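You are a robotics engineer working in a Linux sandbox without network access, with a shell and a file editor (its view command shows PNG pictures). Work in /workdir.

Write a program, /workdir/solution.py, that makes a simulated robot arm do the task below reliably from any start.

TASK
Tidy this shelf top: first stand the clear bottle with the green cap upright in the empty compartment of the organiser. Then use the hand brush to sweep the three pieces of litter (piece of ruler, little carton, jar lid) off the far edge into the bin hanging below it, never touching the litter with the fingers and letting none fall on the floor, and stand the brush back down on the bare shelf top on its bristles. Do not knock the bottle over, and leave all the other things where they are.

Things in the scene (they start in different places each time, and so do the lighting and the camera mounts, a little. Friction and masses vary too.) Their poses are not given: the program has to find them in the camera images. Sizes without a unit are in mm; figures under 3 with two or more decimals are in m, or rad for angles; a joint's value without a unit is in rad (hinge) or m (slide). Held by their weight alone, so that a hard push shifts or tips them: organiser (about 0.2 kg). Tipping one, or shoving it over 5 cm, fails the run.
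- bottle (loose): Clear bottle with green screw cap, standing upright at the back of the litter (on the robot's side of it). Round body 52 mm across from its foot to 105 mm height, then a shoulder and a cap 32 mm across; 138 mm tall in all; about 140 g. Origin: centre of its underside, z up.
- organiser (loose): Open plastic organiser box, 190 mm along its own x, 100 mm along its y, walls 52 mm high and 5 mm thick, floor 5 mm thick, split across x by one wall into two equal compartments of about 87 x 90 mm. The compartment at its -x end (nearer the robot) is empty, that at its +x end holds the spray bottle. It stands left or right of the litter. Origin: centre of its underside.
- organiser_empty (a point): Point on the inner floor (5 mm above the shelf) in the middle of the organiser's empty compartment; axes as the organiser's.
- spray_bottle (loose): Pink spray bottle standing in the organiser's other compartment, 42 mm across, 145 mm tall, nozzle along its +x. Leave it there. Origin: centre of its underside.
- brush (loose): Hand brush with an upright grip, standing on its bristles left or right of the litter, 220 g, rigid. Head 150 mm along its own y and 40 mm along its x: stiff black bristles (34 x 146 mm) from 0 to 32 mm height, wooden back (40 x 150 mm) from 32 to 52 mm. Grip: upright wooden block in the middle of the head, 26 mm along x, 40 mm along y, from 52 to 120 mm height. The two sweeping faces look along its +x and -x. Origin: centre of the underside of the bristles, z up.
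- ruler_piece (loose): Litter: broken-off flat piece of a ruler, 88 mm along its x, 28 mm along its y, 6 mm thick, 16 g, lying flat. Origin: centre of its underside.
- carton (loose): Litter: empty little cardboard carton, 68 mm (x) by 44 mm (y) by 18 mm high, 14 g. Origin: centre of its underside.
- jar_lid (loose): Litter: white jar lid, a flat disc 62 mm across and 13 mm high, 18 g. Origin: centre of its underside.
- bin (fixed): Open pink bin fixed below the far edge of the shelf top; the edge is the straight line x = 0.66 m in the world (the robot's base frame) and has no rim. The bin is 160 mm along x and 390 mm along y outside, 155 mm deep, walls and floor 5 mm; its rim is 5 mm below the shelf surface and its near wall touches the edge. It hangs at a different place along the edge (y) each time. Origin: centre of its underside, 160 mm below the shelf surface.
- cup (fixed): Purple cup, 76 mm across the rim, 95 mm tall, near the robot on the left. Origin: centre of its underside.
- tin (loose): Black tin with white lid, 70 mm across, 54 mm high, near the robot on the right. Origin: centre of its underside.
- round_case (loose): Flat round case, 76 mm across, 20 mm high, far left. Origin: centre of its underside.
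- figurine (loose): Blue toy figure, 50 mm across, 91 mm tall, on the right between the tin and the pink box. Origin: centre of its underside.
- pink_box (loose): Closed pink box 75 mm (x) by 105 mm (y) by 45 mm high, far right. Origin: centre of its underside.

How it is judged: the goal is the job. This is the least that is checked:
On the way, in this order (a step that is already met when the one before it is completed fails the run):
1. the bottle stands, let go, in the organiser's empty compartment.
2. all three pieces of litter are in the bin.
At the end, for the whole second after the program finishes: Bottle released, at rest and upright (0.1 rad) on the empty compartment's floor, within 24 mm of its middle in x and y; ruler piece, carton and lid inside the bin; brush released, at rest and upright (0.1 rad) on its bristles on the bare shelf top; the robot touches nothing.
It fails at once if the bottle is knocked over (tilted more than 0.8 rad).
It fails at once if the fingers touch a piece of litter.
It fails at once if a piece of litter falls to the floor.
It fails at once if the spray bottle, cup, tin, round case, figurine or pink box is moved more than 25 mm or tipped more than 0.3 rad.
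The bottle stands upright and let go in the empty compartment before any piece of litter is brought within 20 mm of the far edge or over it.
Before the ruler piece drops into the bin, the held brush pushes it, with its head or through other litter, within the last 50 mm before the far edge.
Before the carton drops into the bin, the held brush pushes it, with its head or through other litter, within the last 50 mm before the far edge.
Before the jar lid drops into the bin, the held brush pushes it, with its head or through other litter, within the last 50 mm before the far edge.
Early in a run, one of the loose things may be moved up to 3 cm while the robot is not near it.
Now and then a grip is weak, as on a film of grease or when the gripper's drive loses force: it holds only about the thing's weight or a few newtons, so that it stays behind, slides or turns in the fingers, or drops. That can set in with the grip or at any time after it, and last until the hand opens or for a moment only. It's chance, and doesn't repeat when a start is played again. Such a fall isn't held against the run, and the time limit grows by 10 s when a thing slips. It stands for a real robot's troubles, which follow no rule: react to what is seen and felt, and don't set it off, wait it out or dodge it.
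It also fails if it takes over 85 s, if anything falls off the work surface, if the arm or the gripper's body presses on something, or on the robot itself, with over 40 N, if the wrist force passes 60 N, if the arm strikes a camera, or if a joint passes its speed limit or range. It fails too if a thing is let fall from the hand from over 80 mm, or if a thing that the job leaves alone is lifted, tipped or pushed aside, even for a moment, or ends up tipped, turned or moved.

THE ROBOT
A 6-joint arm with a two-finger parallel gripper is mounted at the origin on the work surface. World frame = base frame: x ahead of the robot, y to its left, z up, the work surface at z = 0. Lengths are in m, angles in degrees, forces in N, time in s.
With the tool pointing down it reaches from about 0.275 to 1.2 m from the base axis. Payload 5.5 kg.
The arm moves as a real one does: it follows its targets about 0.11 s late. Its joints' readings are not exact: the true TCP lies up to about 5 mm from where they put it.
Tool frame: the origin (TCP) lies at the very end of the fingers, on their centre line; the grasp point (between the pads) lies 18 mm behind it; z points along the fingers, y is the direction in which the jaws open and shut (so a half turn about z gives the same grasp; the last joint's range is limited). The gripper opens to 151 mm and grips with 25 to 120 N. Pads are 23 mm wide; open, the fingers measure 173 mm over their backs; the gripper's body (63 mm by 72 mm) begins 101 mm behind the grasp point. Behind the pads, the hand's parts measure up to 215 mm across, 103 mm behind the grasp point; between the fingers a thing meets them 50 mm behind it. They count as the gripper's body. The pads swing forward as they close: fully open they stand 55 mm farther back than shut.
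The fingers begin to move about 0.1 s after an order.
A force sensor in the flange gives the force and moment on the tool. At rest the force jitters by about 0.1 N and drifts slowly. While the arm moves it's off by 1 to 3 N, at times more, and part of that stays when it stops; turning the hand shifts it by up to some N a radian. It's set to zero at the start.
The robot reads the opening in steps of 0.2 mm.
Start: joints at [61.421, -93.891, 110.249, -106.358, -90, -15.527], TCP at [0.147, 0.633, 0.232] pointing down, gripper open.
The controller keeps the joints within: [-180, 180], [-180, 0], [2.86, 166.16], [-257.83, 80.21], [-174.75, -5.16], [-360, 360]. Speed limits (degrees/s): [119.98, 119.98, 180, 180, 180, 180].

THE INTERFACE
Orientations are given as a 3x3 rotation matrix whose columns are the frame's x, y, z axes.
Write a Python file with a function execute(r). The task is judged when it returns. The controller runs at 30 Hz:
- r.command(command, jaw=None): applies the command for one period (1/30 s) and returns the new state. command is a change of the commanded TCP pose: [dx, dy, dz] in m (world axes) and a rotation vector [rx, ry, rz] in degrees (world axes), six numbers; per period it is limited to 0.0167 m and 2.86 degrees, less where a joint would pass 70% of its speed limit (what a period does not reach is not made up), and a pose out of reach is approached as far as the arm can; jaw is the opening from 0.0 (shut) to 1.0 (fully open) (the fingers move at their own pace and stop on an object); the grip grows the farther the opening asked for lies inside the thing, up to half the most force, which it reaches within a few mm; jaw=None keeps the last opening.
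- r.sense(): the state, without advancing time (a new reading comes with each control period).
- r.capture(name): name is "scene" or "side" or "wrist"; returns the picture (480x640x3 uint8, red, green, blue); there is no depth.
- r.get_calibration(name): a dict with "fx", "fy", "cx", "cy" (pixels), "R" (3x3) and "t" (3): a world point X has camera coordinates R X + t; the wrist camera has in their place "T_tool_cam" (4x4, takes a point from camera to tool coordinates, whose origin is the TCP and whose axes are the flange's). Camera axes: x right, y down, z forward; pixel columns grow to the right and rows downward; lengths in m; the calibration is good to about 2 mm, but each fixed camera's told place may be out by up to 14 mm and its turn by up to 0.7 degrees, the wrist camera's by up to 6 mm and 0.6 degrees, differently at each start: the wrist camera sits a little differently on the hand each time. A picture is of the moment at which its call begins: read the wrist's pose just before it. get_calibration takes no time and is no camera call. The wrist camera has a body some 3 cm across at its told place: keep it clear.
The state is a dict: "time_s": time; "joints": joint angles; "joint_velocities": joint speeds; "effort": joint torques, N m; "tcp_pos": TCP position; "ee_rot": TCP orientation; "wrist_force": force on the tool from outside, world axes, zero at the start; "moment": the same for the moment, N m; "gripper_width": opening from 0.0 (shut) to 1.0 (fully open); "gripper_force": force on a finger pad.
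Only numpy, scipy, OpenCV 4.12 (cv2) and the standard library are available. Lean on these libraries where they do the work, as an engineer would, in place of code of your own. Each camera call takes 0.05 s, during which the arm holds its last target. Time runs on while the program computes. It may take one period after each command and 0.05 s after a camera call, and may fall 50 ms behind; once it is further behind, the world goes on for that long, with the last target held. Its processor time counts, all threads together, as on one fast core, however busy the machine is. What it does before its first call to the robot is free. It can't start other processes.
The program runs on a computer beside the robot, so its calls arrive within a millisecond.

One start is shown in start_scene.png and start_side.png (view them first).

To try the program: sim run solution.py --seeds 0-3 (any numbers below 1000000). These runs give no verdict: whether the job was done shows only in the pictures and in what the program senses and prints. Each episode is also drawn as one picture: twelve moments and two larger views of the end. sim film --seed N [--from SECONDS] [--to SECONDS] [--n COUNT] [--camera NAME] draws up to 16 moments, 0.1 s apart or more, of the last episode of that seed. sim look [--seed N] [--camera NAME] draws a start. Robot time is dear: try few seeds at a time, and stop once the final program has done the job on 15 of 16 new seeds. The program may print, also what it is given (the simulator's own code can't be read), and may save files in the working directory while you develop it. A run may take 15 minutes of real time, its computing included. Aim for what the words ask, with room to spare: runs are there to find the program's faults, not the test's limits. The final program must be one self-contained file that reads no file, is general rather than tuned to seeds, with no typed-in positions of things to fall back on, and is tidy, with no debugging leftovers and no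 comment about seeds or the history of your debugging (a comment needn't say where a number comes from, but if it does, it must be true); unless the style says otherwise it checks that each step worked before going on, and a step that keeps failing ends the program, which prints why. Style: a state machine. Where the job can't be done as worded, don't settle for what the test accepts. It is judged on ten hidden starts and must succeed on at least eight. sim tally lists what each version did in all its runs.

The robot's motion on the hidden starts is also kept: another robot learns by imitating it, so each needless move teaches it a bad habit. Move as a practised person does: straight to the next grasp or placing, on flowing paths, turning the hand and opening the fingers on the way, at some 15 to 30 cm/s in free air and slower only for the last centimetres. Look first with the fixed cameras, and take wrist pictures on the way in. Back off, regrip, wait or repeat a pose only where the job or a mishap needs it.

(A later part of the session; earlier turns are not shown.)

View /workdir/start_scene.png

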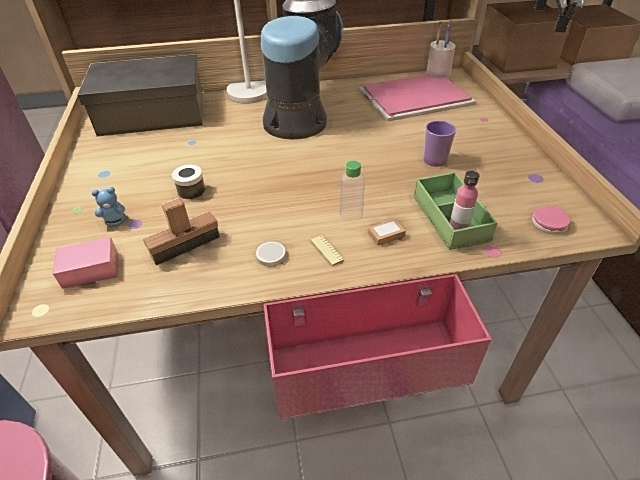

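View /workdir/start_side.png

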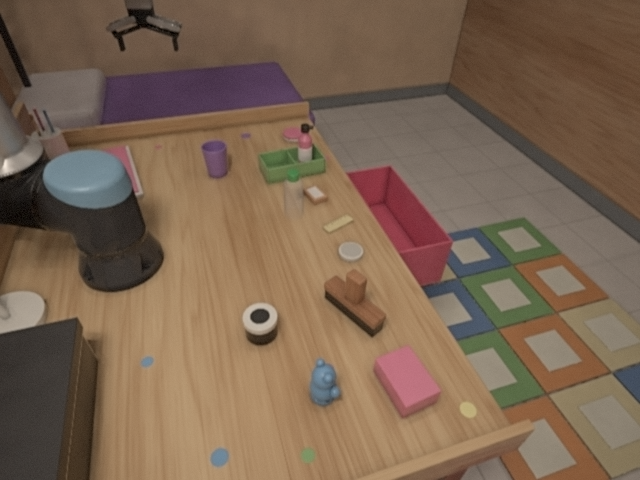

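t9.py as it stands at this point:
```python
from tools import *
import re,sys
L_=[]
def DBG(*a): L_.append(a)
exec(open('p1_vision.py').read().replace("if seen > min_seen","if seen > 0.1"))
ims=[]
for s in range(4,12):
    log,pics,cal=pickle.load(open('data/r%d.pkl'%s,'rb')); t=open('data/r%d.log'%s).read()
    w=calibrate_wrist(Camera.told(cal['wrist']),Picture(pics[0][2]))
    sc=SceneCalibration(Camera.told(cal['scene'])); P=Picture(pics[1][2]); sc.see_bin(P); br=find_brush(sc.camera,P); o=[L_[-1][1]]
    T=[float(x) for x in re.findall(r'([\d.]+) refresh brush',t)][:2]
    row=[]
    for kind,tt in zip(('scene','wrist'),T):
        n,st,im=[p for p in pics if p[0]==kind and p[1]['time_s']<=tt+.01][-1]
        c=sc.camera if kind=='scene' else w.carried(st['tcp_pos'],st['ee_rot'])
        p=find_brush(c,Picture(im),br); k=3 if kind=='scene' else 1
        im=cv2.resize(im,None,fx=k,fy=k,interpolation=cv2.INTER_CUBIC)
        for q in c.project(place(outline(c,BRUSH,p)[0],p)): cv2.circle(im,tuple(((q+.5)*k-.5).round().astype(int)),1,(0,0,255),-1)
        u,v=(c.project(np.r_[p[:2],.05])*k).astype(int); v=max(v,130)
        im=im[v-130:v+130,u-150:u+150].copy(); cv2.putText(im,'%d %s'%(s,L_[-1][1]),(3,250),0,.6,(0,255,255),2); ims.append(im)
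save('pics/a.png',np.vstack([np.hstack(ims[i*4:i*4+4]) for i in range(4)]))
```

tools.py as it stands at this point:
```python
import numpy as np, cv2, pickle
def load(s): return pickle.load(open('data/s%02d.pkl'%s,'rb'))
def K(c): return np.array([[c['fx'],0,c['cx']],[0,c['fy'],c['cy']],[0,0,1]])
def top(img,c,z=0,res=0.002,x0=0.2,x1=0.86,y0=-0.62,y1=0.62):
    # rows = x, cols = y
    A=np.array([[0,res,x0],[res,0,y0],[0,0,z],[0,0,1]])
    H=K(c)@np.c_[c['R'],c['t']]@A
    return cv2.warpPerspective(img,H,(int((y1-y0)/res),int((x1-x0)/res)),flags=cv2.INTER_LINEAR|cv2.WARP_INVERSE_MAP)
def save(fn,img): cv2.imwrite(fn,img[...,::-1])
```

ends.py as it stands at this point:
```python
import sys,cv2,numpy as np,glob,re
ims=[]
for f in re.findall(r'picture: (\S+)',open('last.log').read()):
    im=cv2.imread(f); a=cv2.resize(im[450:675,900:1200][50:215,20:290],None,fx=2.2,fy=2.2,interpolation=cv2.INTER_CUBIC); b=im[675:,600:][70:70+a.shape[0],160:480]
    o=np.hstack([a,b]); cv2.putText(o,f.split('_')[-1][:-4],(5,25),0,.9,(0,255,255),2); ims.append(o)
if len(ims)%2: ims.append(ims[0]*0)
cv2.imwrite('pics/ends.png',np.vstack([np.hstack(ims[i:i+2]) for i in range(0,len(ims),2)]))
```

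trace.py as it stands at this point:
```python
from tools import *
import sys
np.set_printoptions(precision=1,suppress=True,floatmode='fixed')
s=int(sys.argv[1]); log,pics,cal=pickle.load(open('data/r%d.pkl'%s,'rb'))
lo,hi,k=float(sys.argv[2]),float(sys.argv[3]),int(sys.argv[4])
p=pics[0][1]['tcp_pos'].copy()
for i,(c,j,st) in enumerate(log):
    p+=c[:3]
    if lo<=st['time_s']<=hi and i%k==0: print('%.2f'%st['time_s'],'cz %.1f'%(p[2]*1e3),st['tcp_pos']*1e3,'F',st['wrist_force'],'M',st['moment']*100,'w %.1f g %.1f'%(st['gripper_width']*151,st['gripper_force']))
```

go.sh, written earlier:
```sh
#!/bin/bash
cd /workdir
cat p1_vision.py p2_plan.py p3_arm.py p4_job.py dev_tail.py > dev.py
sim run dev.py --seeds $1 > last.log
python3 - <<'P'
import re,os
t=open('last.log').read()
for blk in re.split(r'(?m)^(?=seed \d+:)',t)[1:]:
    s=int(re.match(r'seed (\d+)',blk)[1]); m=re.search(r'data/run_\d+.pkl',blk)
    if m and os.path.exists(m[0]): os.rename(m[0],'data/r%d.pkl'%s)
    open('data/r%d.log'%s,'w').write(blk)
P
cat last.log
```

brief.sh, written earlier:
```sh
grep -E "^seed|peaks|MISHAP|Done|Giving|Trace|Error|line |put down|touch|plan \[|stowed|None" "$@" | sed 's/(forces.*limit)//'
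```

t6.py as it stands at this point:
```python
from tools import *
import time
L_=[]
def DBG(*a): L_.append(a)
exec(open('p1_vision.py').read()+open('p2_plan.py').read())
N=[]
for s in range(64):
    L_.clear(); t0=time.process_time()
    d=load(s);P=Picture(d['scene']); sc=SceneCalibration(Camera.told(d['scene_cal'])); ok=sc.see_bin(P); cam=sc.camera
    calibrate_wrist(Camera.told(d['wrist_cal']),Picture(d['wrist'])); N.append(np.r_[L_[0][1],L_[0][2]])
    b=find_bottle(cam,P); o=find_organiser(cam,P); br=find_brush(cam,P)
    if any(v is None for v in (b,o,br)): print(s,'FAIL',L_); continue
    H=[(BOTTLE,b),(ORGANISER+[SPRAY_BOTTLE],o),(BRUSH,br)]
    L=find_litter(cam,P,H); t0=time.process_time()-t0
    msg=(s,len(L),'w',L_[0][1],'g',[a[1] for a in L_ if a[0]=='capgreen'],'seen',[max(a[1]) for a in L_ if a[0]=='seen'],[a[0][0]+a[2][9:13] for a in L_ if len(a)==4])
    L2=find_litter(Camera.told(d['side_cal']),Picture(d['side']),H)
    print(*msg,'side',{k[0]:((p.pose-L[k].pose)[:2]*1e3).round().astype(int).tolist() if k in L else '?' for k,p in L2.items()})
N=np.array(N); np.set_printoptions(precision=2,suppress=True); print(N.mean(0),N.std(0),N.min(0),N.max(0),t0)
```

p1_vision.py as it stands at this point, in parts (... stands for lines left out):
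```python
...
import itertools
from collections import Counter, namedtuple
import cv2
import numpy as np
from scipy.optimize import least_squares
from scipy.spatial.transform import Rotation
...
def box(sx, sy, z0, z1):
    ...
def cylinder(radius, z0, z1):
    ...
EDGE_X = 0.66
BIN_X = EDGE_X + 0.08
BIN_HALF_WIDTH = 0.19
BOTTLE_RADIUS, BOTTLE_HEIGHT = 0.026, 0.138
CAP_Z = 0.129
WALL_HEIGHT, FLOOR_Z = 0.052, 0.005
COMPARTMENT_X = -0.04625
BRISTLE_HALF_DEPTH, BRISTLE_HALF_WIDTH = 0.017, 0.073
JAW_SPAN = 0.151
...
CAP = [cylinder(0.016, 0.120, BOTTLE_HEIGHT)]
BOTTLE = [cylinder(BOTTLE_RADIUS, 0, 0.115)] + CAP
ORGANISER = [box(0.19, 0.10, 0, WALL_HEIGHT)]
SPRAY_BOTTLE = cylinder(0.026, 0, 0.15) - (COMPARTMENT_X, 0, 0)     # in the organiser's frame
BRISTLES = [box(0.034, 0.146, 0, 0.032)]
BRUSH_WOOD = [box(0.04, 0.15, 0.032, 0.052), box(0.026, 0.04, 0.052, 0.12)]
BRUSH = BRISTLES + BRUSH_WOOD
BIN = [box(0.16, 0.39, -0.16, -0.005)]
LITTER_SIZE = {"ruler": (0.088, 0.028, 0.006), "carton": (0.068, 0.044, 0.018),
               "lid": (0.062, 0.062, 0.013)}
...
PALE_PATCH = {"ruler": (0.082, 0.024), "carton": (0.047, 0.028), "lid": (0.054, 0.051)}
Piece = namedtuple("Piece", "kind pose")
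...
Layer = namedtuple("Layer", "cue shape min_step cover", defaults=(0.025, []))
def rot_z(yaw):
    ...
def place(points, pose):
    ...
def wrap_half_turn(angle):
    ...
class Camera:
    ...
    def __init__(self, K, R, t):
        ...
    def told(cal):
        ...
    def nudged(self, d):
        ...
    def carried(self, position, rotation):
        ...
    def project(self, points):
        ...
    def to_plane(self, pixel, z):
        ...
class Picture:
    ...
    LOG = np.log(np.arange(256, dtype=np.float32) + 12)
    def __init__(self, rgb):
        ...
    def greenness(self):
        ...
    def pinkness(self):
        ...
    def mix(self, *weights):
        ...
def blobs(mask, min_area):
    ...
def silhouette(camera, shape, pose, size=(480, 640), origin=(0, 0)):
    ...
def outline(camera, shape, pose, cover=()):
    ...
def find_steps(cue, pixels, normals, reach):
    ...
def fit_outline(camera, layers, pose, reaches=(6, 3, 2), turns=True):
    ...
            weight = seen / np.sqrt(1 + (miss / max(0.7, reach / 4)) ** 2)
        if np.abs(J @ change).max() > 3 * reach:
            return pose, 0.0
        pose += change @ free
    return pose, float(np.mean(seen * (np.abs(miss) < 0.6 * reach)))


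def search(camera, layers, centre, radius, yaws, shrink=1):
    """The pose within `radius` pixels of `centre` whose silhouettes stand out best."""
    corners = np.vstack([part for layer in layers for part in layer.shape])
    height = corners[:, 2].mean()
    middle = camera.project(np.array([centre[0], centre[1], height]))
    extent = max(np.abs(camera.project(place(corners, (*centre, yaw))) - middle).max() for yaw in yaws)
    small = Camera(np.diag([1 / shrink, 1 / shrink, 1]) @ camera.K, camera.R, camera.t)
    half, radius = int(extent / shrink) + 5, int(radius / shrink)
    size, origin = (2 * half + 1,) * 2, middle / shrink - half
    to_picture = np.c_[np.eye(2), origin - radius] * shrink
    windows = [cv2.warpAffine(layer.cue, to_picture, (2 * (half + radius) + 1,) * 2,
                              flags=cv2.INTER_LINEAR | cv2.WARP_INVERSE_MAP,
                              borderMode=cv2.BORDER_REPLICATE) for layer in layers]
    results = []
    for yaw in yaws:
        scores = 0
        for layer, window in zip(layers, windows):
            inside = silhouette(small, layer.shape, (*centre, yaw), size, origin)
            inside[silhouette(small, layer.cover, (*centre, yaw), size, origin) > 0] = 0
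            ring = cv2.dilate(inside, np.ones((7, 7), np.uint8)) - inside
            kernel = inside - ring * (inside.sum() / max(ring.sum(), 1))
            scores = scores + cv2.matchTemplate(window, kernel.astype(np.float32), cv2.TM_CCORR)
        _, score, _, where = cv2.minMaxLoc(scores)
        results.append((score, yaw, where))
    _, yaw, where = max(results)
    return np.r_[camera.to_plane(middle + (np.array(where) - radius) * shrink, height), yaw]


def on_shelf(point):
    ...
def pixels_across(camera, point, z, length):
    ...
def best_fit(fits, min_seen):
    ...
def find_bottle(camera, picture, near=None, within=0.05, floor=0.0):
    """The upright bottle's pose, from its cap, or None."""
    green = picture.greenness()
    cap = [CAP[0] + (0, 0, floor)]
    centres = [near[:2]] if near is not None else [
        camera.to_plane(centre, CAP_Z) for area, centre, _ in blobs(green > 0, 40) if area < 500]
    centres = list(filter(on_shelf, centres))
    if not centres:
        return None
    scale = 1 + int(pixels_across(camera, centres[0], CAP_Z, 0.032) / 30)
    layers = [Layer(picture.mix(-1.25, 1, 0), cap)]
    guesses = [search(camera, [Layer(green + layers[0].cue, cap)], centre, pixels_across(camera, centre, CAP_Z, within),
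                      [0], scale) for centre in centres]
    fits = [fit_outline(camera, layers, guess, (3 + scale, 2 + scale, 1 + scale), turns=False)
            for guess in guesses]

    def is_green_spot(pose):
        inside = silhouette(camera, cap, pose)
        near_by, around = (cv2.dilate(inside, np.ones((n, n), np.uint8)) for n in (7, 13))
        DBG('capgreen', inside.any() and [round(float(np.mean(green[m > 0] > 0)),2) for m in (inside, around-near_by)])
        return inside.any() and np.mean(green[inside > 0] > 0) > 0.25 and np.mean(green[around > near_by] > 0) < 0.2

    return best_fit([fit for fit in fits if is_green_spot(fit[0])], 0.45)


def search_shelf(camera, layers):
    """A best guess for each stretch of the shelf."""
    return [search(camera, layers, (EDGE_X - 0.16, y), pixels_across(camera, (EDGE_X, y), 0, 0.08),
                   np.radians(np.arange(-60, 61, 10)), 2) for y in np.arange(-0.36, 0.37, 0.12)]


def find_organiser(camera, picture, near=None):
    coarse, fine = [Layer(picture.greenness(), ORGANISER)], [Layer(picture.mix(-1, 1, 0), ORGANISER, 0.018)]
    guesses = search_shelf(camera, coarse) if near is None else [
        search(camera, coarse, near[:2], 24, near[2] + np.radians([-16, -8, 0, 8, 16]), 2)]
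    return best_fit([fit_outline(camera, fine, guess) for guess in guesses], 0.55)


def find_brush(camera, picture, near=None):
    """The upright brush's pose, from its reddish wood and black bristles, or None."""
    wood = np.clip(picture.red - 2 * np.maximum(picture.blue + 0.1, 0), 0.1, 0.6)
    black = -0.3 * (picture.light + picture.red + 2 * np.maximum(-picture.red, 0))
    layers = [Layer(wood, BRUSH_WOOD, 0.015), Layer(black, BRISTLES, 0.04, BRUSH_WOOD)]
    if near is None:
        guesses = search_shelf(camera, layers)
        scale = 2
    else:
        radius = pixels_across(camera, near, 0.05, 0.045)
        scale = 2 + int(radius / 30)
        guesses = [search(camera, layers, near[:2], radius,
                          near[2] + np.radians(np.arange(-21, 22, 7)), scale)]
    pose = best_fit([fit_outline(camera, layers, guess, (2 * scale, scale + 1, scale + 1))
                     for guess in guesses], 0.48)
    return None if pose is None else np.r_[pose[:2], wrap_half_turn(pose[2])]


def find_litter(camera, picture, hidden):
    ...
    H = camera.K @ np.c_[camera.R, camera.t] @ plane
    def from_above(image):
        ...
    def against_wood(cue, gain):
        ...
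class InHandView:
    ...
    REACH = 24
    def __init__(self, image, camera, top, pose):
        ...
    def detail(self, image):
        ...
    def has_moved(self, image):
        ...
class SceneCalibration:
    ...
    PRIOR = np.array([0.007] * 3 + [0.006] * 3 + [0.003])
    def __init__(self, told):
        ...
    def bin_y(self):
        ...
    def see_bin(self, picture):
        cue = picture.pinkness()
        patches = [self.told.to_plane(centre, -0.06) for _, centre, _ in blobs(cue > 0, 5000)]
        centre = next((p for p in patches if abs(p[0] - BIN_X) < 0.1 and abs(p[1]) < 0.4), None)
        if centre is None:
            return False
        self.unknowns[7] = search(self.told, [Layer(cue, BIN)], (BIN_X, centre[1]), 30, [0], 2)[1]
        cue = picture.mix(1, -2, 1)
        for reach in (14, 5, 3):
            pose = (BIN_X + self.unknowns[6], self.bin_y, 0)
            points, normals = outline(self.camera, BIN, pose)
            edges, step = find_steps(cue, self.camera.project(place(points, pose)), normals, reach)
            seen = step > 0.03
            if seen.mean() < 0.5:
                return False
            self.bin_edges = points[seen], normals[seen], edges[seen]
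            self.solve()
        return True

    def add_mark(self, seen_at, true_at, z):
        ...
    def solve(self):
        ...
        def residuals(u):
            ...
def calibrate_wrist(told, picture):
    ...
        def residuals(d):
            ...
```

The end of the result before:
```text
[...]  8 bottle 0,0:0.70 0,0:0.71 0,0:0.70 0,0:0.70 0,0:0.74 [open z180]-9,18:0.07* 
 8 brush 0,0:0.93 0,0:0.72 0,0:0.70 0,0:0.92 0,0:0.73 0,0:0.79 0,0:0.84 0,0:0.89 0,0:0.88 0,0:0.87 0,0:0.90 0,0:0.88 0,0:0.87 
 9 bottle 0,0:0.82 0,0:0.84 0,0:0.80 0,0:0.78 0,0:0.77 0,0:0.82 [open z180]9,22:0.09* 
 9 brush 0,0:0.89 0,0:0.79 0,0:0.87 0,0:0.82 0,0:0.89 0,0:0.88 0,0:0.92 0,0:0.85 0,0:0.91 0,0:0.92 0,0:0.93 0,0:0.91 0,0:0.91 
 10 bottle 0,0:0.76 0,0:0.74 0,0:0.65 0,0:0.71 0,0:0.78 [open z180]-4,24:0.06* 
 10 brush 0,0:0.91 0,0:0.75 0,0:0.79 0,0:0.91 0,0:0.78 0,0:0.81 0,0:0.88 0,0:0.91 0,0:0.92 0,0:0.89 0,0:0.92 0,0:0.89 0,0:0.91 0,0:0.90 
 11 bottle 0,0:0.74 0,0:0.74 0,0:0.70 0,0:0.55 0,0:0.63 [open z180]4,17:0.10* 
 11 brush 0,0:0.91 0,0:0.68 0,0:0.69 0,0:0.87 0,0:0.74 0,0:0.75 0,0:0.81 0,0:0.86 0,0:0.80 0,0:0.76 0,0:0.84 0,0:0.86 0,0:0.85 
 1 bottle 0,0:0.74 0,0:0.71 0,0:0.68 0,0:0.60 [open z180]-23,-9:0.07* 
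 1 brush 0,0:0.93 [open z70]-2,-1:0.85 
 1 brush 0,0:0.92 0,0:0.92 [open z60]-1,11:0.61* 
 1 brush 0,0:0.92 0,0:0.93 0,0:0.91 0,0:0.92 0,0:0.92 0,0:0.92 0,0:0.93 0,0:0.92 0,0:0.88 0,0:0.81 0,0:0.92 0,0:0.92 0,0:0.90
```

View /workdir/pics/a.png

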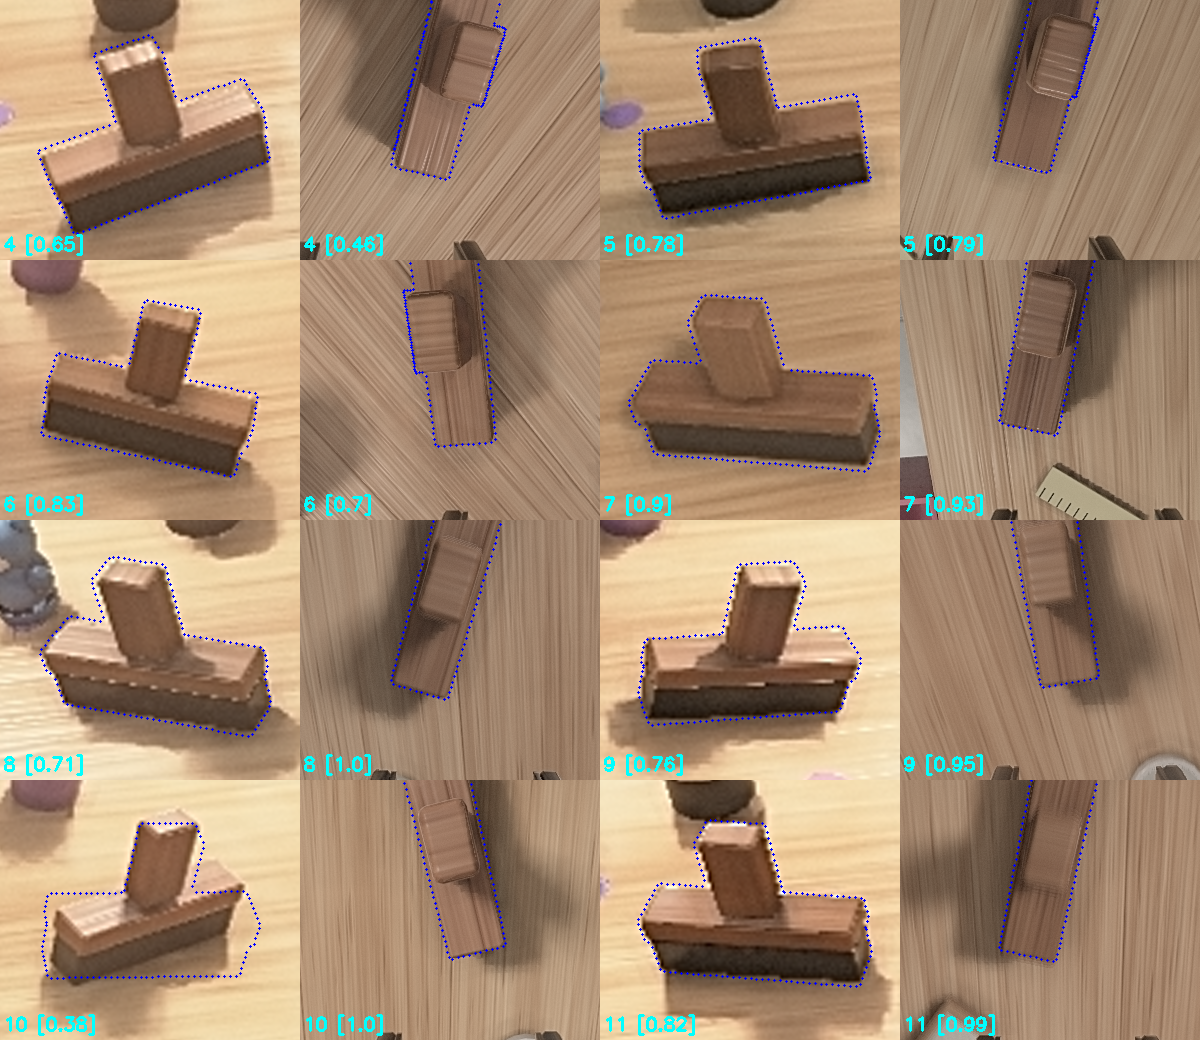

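```bash
cd /workdir; python3 - <<'E'
def sub(s,a,b):
    assert a in s, a
    return s.replace(a,b)
s=open('p1_vision.py').read()
s=sub(s,'''def search(camera, layers, centre, radius, yaws, shrink=1):
    """The pose within `radius` pixels of `centre` whose silhouettes stand out best."""''','''def search(camera, layers, centre, radius, yaws, shrink):
    """For each yaw the pose within `radius` pixels of `centre` whose silhouettes stand out
    most, the best first.  The picture is searched at 1/shrink of its size."""''')
s=sub(s,'''    _, yaw, where = max(results)
    return np.r_[camera.to_plane(middle + (np.array(where) - radius) * shrink, height), yaw]''','''    return [np.r_[camera.to_plane(middle + (np.array(where) - radius) * shrink, height), yaw]
            for _, yaw, where in sorted(results, reverse=True)]''')
s=sub(s,"[0], scale) for centre","[0], scale)[0] for centre")
a=s.index("def search_shelf"); b=s.index("def find_organiser")
s=s[:a]+'''def search_shelf(camera, layers, keep):
    """The best few guesses for each stretch of the shelf."""
    yaws = np.radians(np.arange(-60, 61, 10))
    return [guess for y in np.arange(-0.36, 0.37, 0.12) for guess in search(
        camera, layers, (EDGE_X - 0.16, y), pixels_across(camera, (EDGE_X, y), 0, 0.08), yaws, 2)[:keep]]


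'''+s[b:]
s=sub(s,'''search_shelf(camera, coarse) if near is None else [
        search(camera, coarse, near[:2], 24, near[2] + np.radians([-16, -8, 0, 8, 16]), 2)]''','''search_shelf(camera, coarse, 1) if near is None else search(
        camera, coarse, near[:2], 24, near[2] + np.radians([-16, -8, 0, 8, 16]), 2)[:2]''')
s=sub(s,"search_shelf(camera, layers)\n","search_shelf(camera, layers, 4)\n")
s=sub(s,'''        guesses = [search(camera, layers, near[:2], radius,
                          near[2] + np.radians(np.arange(-21, 22, 7)), scale)]''','''        yaws = near[2] + np.radians(np.arange(-21, 22, 7))
        guesses = [near] + search(camera, layers, near[:2], radius, yaws, scale)[:3]''')
s=sub(s,"for guess in guesses], 0.48)","for guess in guesses], 0.45)")
s=sub(s,"30, [0], 2)[1]","30, [0], 2)[0][1]")
open('p1_vision.py','w').write(s)
E
python3 t9.py; OMP_NUM_THREADS=1 python3 t6.py | sed 's/side.*//' | awk '/FAIL/{print} {n++} /seen/{split($0,a,"seen"); split(a[2],b,"]"); printf "%s%s;",$2,b[1]} END{print; print n}'
cat > inject.py <<'E'

# ---- test only: let the thing go at a chosen moment, without telling the program
_cmd=Rec.command
_S={'t0':None,'on':False,'done':False,'n':0}
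def _command(s,c,jaw=None):
    key=int(s.pics[0][2].sum()) if s.pics else 0
    state,nth,delay,fake=PLAN[ORDER[key]]
    hits=[t for t,a in _L if a[0]=='STATE' and a[1]==state]
    if not _S['done'] and not _S['on'] and len(hits)>=nth and s.t>hits[nth-1]+delay:
        _S.update(on=True,jaw=jaw,last=s.log[-1][2]); DBG('MISHAP injected')
    if _S['on'] and jaw>_S['jaw']+.05: _S.update(on=False,done=True)
    st=_cmd(s,c,jaw+0.0125/0.151 if _S['on'] else jaw)
    if _S['on'] and fake:
        st=dict(st,gripper_force=_S['last']['gripper_force'],gripper_width=_S['last']['gripper_width'])
    return st
Rec.command=_command
E
cat > goi.sh <<'E'
#!/bin/bash
cd /workdir
python3 - "$2" <<'P' > plan.py
from tools import *
import sys
print('ORDER=',{int(load(s)['wrist'].sum()):s for s in range(64)}); print('PLAN=',sys.argv[1])
P
sed 's/dev_tail.py >/dev_tail.py plan.py inject.py >/' go.sh > go2.sh; bash go2.sh $1
E
chmod +x goi.sh; python3 -c "
from tools import *
print(load(0)['wrist'].sum())"
./goi.sh 12-15 "{12:('place_bottle',1,0.8,False),13:('position_brush',2,0.6,True),14:('sweep',2,0.6,False),15:('position_brush',2,0.0,True)}" | bash brief.sh
```

```text
3 [1.0, 0.98, 0.84;3 [1.0, 1.0, 0.77;3 [1.0, 0.9, 0.88;3 [1.0, 0.89, 0.88;3 [1.0, 0.91, 0.78;3 [1.0, 0.9, 0.8;3 [0.89, 1.0, 0.89;3 [1.0, 0.72, 0.91;3 [1.0, 0.88, 0.66;3 [1.0, 1.0, 0.73;3 [1.0, 1.0, 0.72;3 [1.0, 0.9, 0.8;3 [1.0, 1.0, 0.97;3 [1.0, 0.91, 0.83;3 [1.0, 0.9, 0.98;3 [1.0, 0.91, 0.77;3 [1.0, 0.89, 0.68;3 [1.0, 0.9, 0.81;3 [0.92, 0.96, 0.8;3 [1.0, 0.91, 0.79;3 [1.0, 0.87, 0.81;3 [1.0, 0.85, 0.88;3 [1.0, 0.88, 0.87;3 [1.0, 0.92, 0.79;3 [1.0, 0.92, 0.98;3 [1.0, 0.9, 0.92;3 [1.0, 0.9, 0.7;3 [1.0, 0.79, 0.95;3 [1.0, 0.92, 0.88;3 [1.0, 0.89, 0.99;3 [1.0, 0.93, 0.93;3 [1.0, 0.98, 0.81;3 [1.0, 1.0, 0.78;3 [1.0, 1.0, 0.97;3 [1.0, 0.92, 0.99;3 [0.95, 0.74, 0.86;3 [1.0, 0.78, 0.96;3 [1.0, 0.99, 0.73;3 [1.0, 1.0, 0.84;3 [1.0, 0.96, 0.98;3 [1.0, 0.88, 0.76;3 [1.0, 0.78, 0.97;3 [1.0, 0.91, 0.9;3 [1.0, 1.0, 0.8;3 [1.0, 0.81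, 0.84;3 [0.75, 0.9, 0.77;3 [1.0, 0.95, 0.68;3 [1.0, 0.84, 0.93;3 [1.0, 0.9, 0.92;3 [1.0, 1.0, 0.88;3 [1.0, 0.91, 0.73;3 [1.0, 0.89, 0.81;3 [1.0, 0.83, 0.89;3 [1.0, 0.92, 0.9;3 [1.0, 0.92, 0.86;3 [1.0, 0.91, 0.75;3 [1.0, 1.0, 0.96;3 [1.0, 0.85, 0.87;3 [1.0, 0.84, 0.82;3 [1.0, 0.9, 0.91;3 [1.0, 0.99, 0.75;3 [1.0, 0.92, 0.96;3 [0.61, 0.9, 0.78;3 [1.0, 0.87, 0.87;[ 0.92 -0.24  0.13  0.71  1.12 -0.09  0.05] [0.03 2.01 2.64 2.68 1.04 1.59 3.99] [ 0.85 -4.9  -4.5  -4.8  -0.7  -4.3  -8.2 ] [0.97 4.4  5.4  5.8  3.1  3.8  7.5 ] 0.33830162900000005
65
98476455
seed 12: ran (1.67 s, 0.28 s of it while the program computed)
  peaks : {'wrist_N': 0.03, 'joint_speed': 0.0}
    Traceback (most recent call last):
      File "/workdir/dev.py", line 1172, in execute
      File "/workdir/dev.py", line 1155, in execute
      File "/workdir/dev.py", line 802, in run
      File "/workdir/dev.py", line 997, in fetch_bottle
      File "/workdir/dev.py", line 892, in descend_and_close
      File "/workdir/dev.py", line 700, in run
      File "/workdir/dev.py", line 686, in tick
      File "/workdir/dev.py", line 1186, in _command
    KeyError: 99821832
seed 13: ran (1.68 s, 0.28 s of it while the program computed)
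  peaks : {'wrist_N': 0.03, 'joint_speed': 0.0}
    Traceback (most recent call last):
      File "/workdir/dev.py", line 1172, in execute
      File "/workdir/dev.py", line 1155, in execute
      File "/workdir/dev.py", line 802, in run
      File "/workdir/dev.py", line 997, in fetch_bottle
      File "/workdir/dev.py", line 892, in descend_and_close
      File "/workdir/dev.py", line 700, in run
      File "/workdir/dev.py", line 686, in tick
      File "/workdir/dev.py", line 1186, in _command
    KeyError: 106924203
seed 14: ran (1.67 s, 0.28 s of it while the program computed)
  peaks : {'wrist_N': 0.03, 'joint_speed': 0.0}
    Traceback (most recent call last):
      File "/workdir/dev.py", line 1172, in execute
      File "/workdir/dev.py", line 1155, in execute
      File "/workdir/dev.py", line 802, in run
      File "/workdir/dev.py", line 997, in fetch_bottle
      File "/workdir/dev.py", line 892, in descend_and_close
      File "/workdir/dev.py", line 700, in run
      File "/workdir/dev.py", line 686, in tick
      File "/workdir/dev.py", line 1186, in _command
    KeyError: 98081747
seed 15: ran (1.67 s, 0.28 s of it while the program computed)
  peaks : {'wrist_N': 0.03, 'joint_speed': 0.0}
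    Traceback (most recent call last):
      File "/workdir/dev.py", line 1172, in execute
      File "/workdir/dev.py", line 1155, in execute
      File "/workdir/dev.py", line 802, in run
      File "/workdir/dev.py", line 997, in fetch_bottle
      File "/workdir/dev.py", line 892, in descend_and_close
      File "/workdir/dev.py", line 700, in run
      File "/workdir/dev.py", line 686, in tick
      File "/workdir/dev.py", line 1186, in _command
    KeyError: 91744120
```

```bash
cd /workdir; wc -l p?_*.py; grep -c "^def find_organiser" p1_vision.py
sed -i "s/key=int(s.pics.*/key=int(s.cal['scene']['t'].sum()*1e7)/" inject.py; sed -i "s/int(load(s)\['wrist'\].sum())/int(load(s)['scene_cal']['t'].sum()*1e7)/" goi.sh
./goi.sh 12-15 "{12:('place_bottle',1,0.8,False),13:('position_brush',2,0.6,True),14:('sweep',2,0.6,False),15:('position_brush',2,0.0,True)}" | bash brief.sh
```

```text
  489 p1_vision.py
  107 p2_plan.py
  160 p3_arm.py
  399 p4_job.py
 1155 total
1
seed 12: ran (29.46 s, 0.33 s of it while the program computed)
  peaks : {'wrist_N': 14.34, 'joint_speed': 0.33}
    Giving up in fetch_bottle: the fingers closed to 42 mm
     4.67 MISHAP injected
     4.81 MISHAP the grip on the bottle gave way
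     4.81 put down [0.4346 0.024 ] [0.4346 0.024 ] False
     7.17 stowed None [ 0.4306 -0.2903  0.    ]
     7.26 refresh bottle None
     8.11 refresh bottle None
     8.96 refresh bottle None
     9.41 refresh bottle None
    11.32 MISHAP the fingers closed to 42 mm
    11.72 stowed None [ 0.4307 -0.2902  0.    ]
    11.81 refresh bottle None
    13.18 refresh bottle None
    13.62 refresh bottle None
    15.54 MISHAP the fingers closed to 42 mm
    15.94 stowed None [ 0.4307 -0.2903  0.    ]
    16.02 refresh bottle None
    17.39 refresh bottle None
    17.84 refresh bottle None
    19.73 MISHAP the fingers closed to 42 mm
    20.12 stowed None [ 0.4307 -0.2903  0.    ]
    20.21 refresh bottle None
    21.57 refresh bottle None
    22.02 refresh bottle None
    23.91 MISHAP the fingers closed to 42 mm
    24.31 stowed None [ 0.4307 -0.2902  0.    ]
    24.39 refresh bottle None
    25.76 refresh bottle None
    26.21 refresh bottle None
    28.09 MISHAP the fingers closed to 42 mm
seed 13: ran (34.48 s, 0.27 s of it while the program computed)
  peaks : {'wrist_N': 14.45, 'joint_speed': 0.38}
    Done.
     7.58 touch 0.0839 [-3.828  -2.3531 16.5399]
     8.62 stowed [0.4481 0.2663 0.    ] [0.4474 0.2728 0.    ]
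    11.05 plan [(['ruler'], 22), (['lid'], 0), (['carton'], 0)]
    11.48 MISHAP the grip on the brush gave way
    11.48 put down [ 0.484  -0.3098] [ 0.484  -0.3098] False
    13.45 plan [(['ruler'], 22), (['lid'], 0), (['carton'], 0)]
    14.37 MISHAP injected
    15.87 MISHAP the bristles did not land flat on the shelf
    15.87 put down [ 0.4565 -0.1605] [ 0.4565 -0.1605] False
    19.18 plan [(['ruler'], 22), (['lid'], 0), (['carton'], 0)]
    19.62 MISHAP the grip on the brush gave way
    19.62 put down [ 0.4646 -0.1991] [ 0.4646 -0.1991] False
    21.55 plan [(['ruler'], 22), (['lid'], 0), (['carton'], 0)]
    23.07 touch 0.0686 [-3.4468  3.2898 12.6245]
    26.48 touch 0.0687 [-4.1449  3.2462 15.5401]
    29.37 touch 0.0687 [-4.9832 -0.0479 16.7955]
    32.17 touch 0.0687 [-5.4782  0.0001 17.0697]
    33.13 stowed [0.4481 0.2663 0.    ] [0.4472 0.2726 0.    ]
seed 14: ran (25.95 s, 0.22 s of it while the program computed)
  peaks : {'wrist_N': 16.34, 'joint_speed': 0.34}
    Done.
     6.52 touch 0.0839 [-4.5339 -2.1621 14.3852]
     7.58 stowed [0.4722 0.2877 0.    ] [0.4747 0.2898 0.    ]
    10.12 plan [(['ruler'], 0), (['lid'], 0), (['carton'], -2)]
    12.07 touch 0.0686 [-5.9424  3.2108 18.2246]
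    15.32 touch 0.0686 [-5.5911  3.139  18.8237]
    16.00 MISHAP injected
    16.13 MISHAP the grip on the brush gave way
    16.13 put down [ 0.5874 -0.0226] [ 0.5674 -0.0226] False
    18.17 plan [(['carton', 'lid'], -25)]
    20.15 touch 0.0686 [-6.4242 -1.0958 18.2086]
    23.63 touch 0.0687 [-4.5913 -0.0297 16.9019]
    24.60 stowed [0.4723 0.2877 0.    ] [0.4746 0.2898 0.    ]
seed 15: ran (27.5 s, 0.25 s of it while the program computed)
  peaks : {'wrist_N': 14.84, 'joint_speed': 0.37}
    Done.
     7.40 touch 0.0838 [-1.3678 -0.4696  9.8166]
     8.47 stowed [0.4327 0.2741 0.    ] [0.4341 0.2825 0.    ]
    11.00 plan [(['ruler'], 28), (['lid'], 0), (['carton'], 0)]
    12.72 touch 0.0686 [-0.4483  5.0179 13.7532]
    14.53 MISHAP injected
    14.83 MISHAP the brush slid in the fingers
    14.83 put down [ 0.6546 -0.0706] [ 0.5846 -0.1206] False
    15.98 touch 0.097 [0.3893 0.1117 4.5825]
    17.05 plan [(['lid'], 0), (['carton'], 0)]
    19.03 touch 0.0685 [-5.8598  2.9587 19.1581]
    22.05 touch 0.0686 [-2.6281 -0.3435 15.5983]
    25.18 touch 0.0686 [-5.5214  0.0883 17.3992]
    26.15 stowed [0.4323 0.2741 0.    ] [0.4341 0.2826 0.    ]
seed 12 drawn, picture: /workdir/pics/film_89_12.png
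seed 13 drawn, picture: /workdir/pics/film_89_13.png
seed 14 drawn, picture: /workdir/pics/film_89_14.png
seed 15 drawn, picture: /workdir/pics/film_89_15.png
```

```bash
cd /workdir; python3 ends.py; sim film --seed 12 --from 4.5 --to 7.8 --n 16; python3 trace.py 12 4.4 5.6 1; grep -E "inhand|MISH|STATE" data/r13.log | sed -n 8,30p
```

View /workdir/pics/ends.png

```text
picture: /workdir/pics/part_1_12.png
4.42 cz 139.2 [435.6 106.6 123.8] F [ 0.5  3.2 -1.9] M [9.4 0.5 1.2] w 49.3 g 62.6
4.46 cz 142.6 [435.6 104.9 129.1] F [ 0.1  4.1 -0.7] M [11.7  0.9  0.6] w 49.3 g 62.6
4.49 cz 145.2 [435.7 102.6 133.9] F [ 0.2  3.2 -0.6] M [16.2  2.1  1.8] w 49.3 g 62.6
4.53 cz 146.9 [435.7  99.3 138.1] F [ 0.9  3.3 -0.3] M [19.2  1.3  0.4] w 49.3 g 62.6
4.56 cz 148.0 [435.7  95.2 141.5] F [ 0.5  3.5 -0.1] M [16.6  2.2  1.0] w 49.3 g 62.6
4.59 cz 148.6 [435.7  90.3 144.1] F [ 0.7  4.2 -0.5] M [23.8 -0.1  1.4] w 49.3 g 62.6
4.67 cz 148.6 [435.5  74.1 147.7] F [ 0.8 -0.4 -1.4] M [-75.6  -2.4   0.0] w 49.3 g 62.6
4.71 cz 148.6 [435.4  68.5 148.2] F [ 0.7  6.0 -1.4] M [65.1  5.3 -0.6] w 49.3 g 62.7
4.74 cz 148.6 [435.3  61.6 148.4] F [ 0.0  2.9 -1.7] M [3.8 5.1 0.6] w 49.3 g 62.7
4.78 cz 148.6 [435.1  54.2 148.5] F [ 1.3  2.7 -1.6] M [-12.6   3.2   1.8] w 49.3 g 62.7
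4.81 cz 148.6 [435.0  46.7 148.5] F [ 0.0  2.3 -0.8] M [-11.3   5.9  -0.1] w 53.1 g 0.0
4.84 cz 148.5 [434.9  39.2 148.6] F [-0.1  1.0  0.9] M [-27.2   3.1   0.7] w 54.4 g 0.0
4.88 cz 147.9 [434.9  32.8 148.6] F [ 0.5 -1.4  0.6] M [-82.7   1.5   1.0] w 54.4 g 0.0
4.91 cz 146.2 [434.9  28.6 148.5] F [ 0.4 -0.6  0.3] M [-65.6   4.6   0.5] w 54.4 g 0.0
4.94 cz 143.5 [434.9  26.2 148.2] F [0.5 1.2 1.1] M [-44.3   5.2   0.6] w 54.4 g 0.0
4.97 cz 139.8 [434.9  24.9 147.2] F [0.7 1.3 1.6] M [-31.2   3.9   1.2] w 54.4 g 0.0
5.01 cz 135.6 [435.0  24.3 145.4] F [0.6 1.9 1.7] M [-19.6   2.8   0.8] w 54.4 g 0.0
5.04 cz 131.3 [435.0  24.0 142.8] F [0.5 2.1 1.5] M [-16.3   2.3   0.4] w 54.4 g 0.0
5.08 cz 126.9 [434.9  23.9 139.4] F [0.2 1.5 0.6] M [-13.0   3.1   2.0] w 54.4 g 0.0
5.11 cz 122.6 [434.9  23.8 135.6] F [-0.1  1.6  0.4] M [-12.2   3.4   0.5] w 54.4 g 0.0
5.14 cz 118.3 [434.8  23.9 131.4] F [-0.7  2.5  0.3] M [-12.8   3.6  -0.7] w 54.4 g 0.0
5.17 cz 114.3 [434.8  23.9 127.2] F [0.2 3.1 0.4] M [-9.8  2.4 -0.8] w 54.4 g 0.0
5.21 cz 111.1 [434.7  23.9 122.9] F [ 0.2  2.4 -0.4] M [-10.9   2.1   0.5] w 54.4 g 0.0
5.24 cz 108.8 [434.6  23.9 118.8] F [ 0.4  2.6 -0.4] M [-12.4   2.1   0.5] w 54.4 g 0.0
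5.28 cz 107.2 [434.5  24.0 115.1] F [ 0.8  2.1 -0.7] M [-10.8   2.8   0.2] w 54.4 g 0.0
5.31 cz 106.1 [434.5  24.0 112.1] F [-0.1  2.1 -0.6] M [-12.1   1.3  -0.1] w 54.4 g 0.0
5.34 cz 105.3 [434.4  24.0 109.6] F [ 0.5  2.0 -1.0] M [-9.7  4.9  0.1] w 54.4 g 0.0
5.38 cz 104.5 [434.3  24.0 107.8] F [ 0.3  2.3 -0.5] M [-8.9  4.1 -0.3] w 54.4 g 0.0
5.41 cz 103.7 [434.3  24.0 106.5] F [ 0.3  2.3 -0.3] M [-9.8  3.4 -0.7] w 54.4 g 0.0
5.44 cz 102.9 [434.4  24.0 105.4] F [0.3 2.2 0.1] M [-10.2   2.1   0.8] w 54.4 g 0.0
5.47 cz 102.1 [434.4  24.0 104.5] F [-0.3  1.9  0.5] M [-11.1   2.3   0.5] w 54.4 g 0.0
5.51 cz 101.3 [434.5  24.0 103.7] F [0.5 2.1 0.4] M [-9.9  1.8  0.4] w 54.4 g 0.0
5.54 cz 100.5 [434.5  24.0 102.9] F [0.4 2.2 0.3] M [-10.0   4.1  -0.3] w 54.4 g 0.0
5.58 cz 99.7 [434.5  24.0 102.1] F [0.5 2.0 0.2] M [-10.7   3.4  -0.2] w 54.4 g 0.0
     7.03 inhand [0 0] 0.78 0.78
     7.75 STATE leave_bottle
     8.70 STATE fetch_brush
    11.33 STATE position_brush
    11.48 MISHAP the grip on the brush gave way
    11.48 STATE recover
    12.65 STATE fetch_brush
    13.73 STATE position_brush
    14.12 inhand [0 0] 0.97 0.97
    14.37 MISHAP injected
    14.63 inhand [ 2 -3] 0.19 -0.04
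    15.87 MISHAP the bristles did not land flat on the shelf
    15.87 STATE recover
    17.62 STATE fetch_brush
    19.47 STATE position_brush
    19.62 MISHAP the grip on the brush gave way
    19.62 STATE recover
    20.78 STATE fetch_brush
    21.87 STATE position_brush
    22.25 inhand [0 0] 0.96 0.96
    22.40 inhand [0 0] 0.96 0.96
    23.07 STATE sweep
    24.17 inhand [0 0] 0.93 0.93
```

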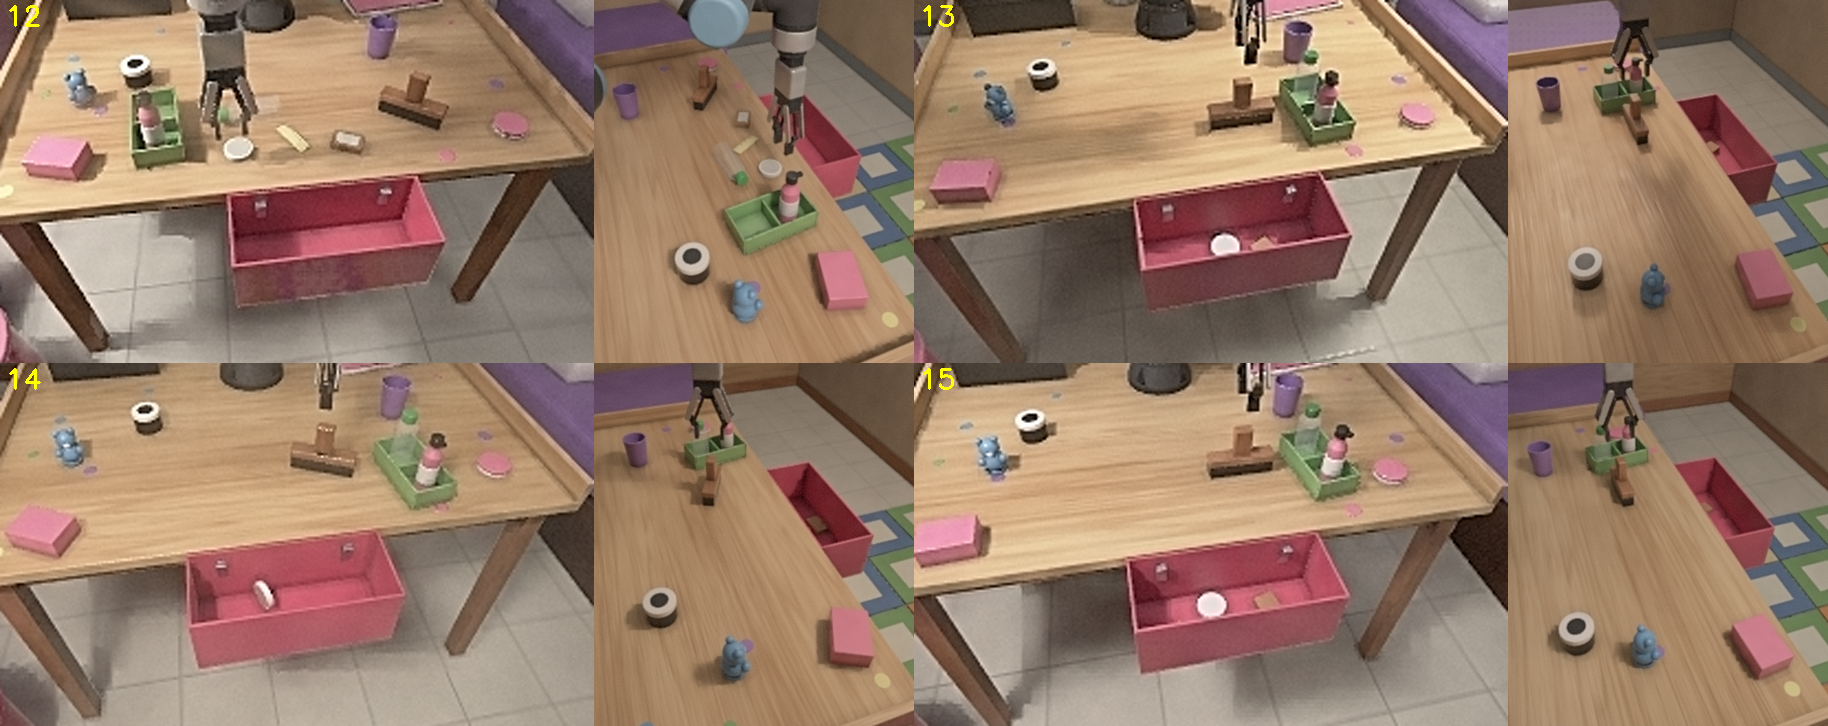

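View /workdir/pics/part_1_12.png

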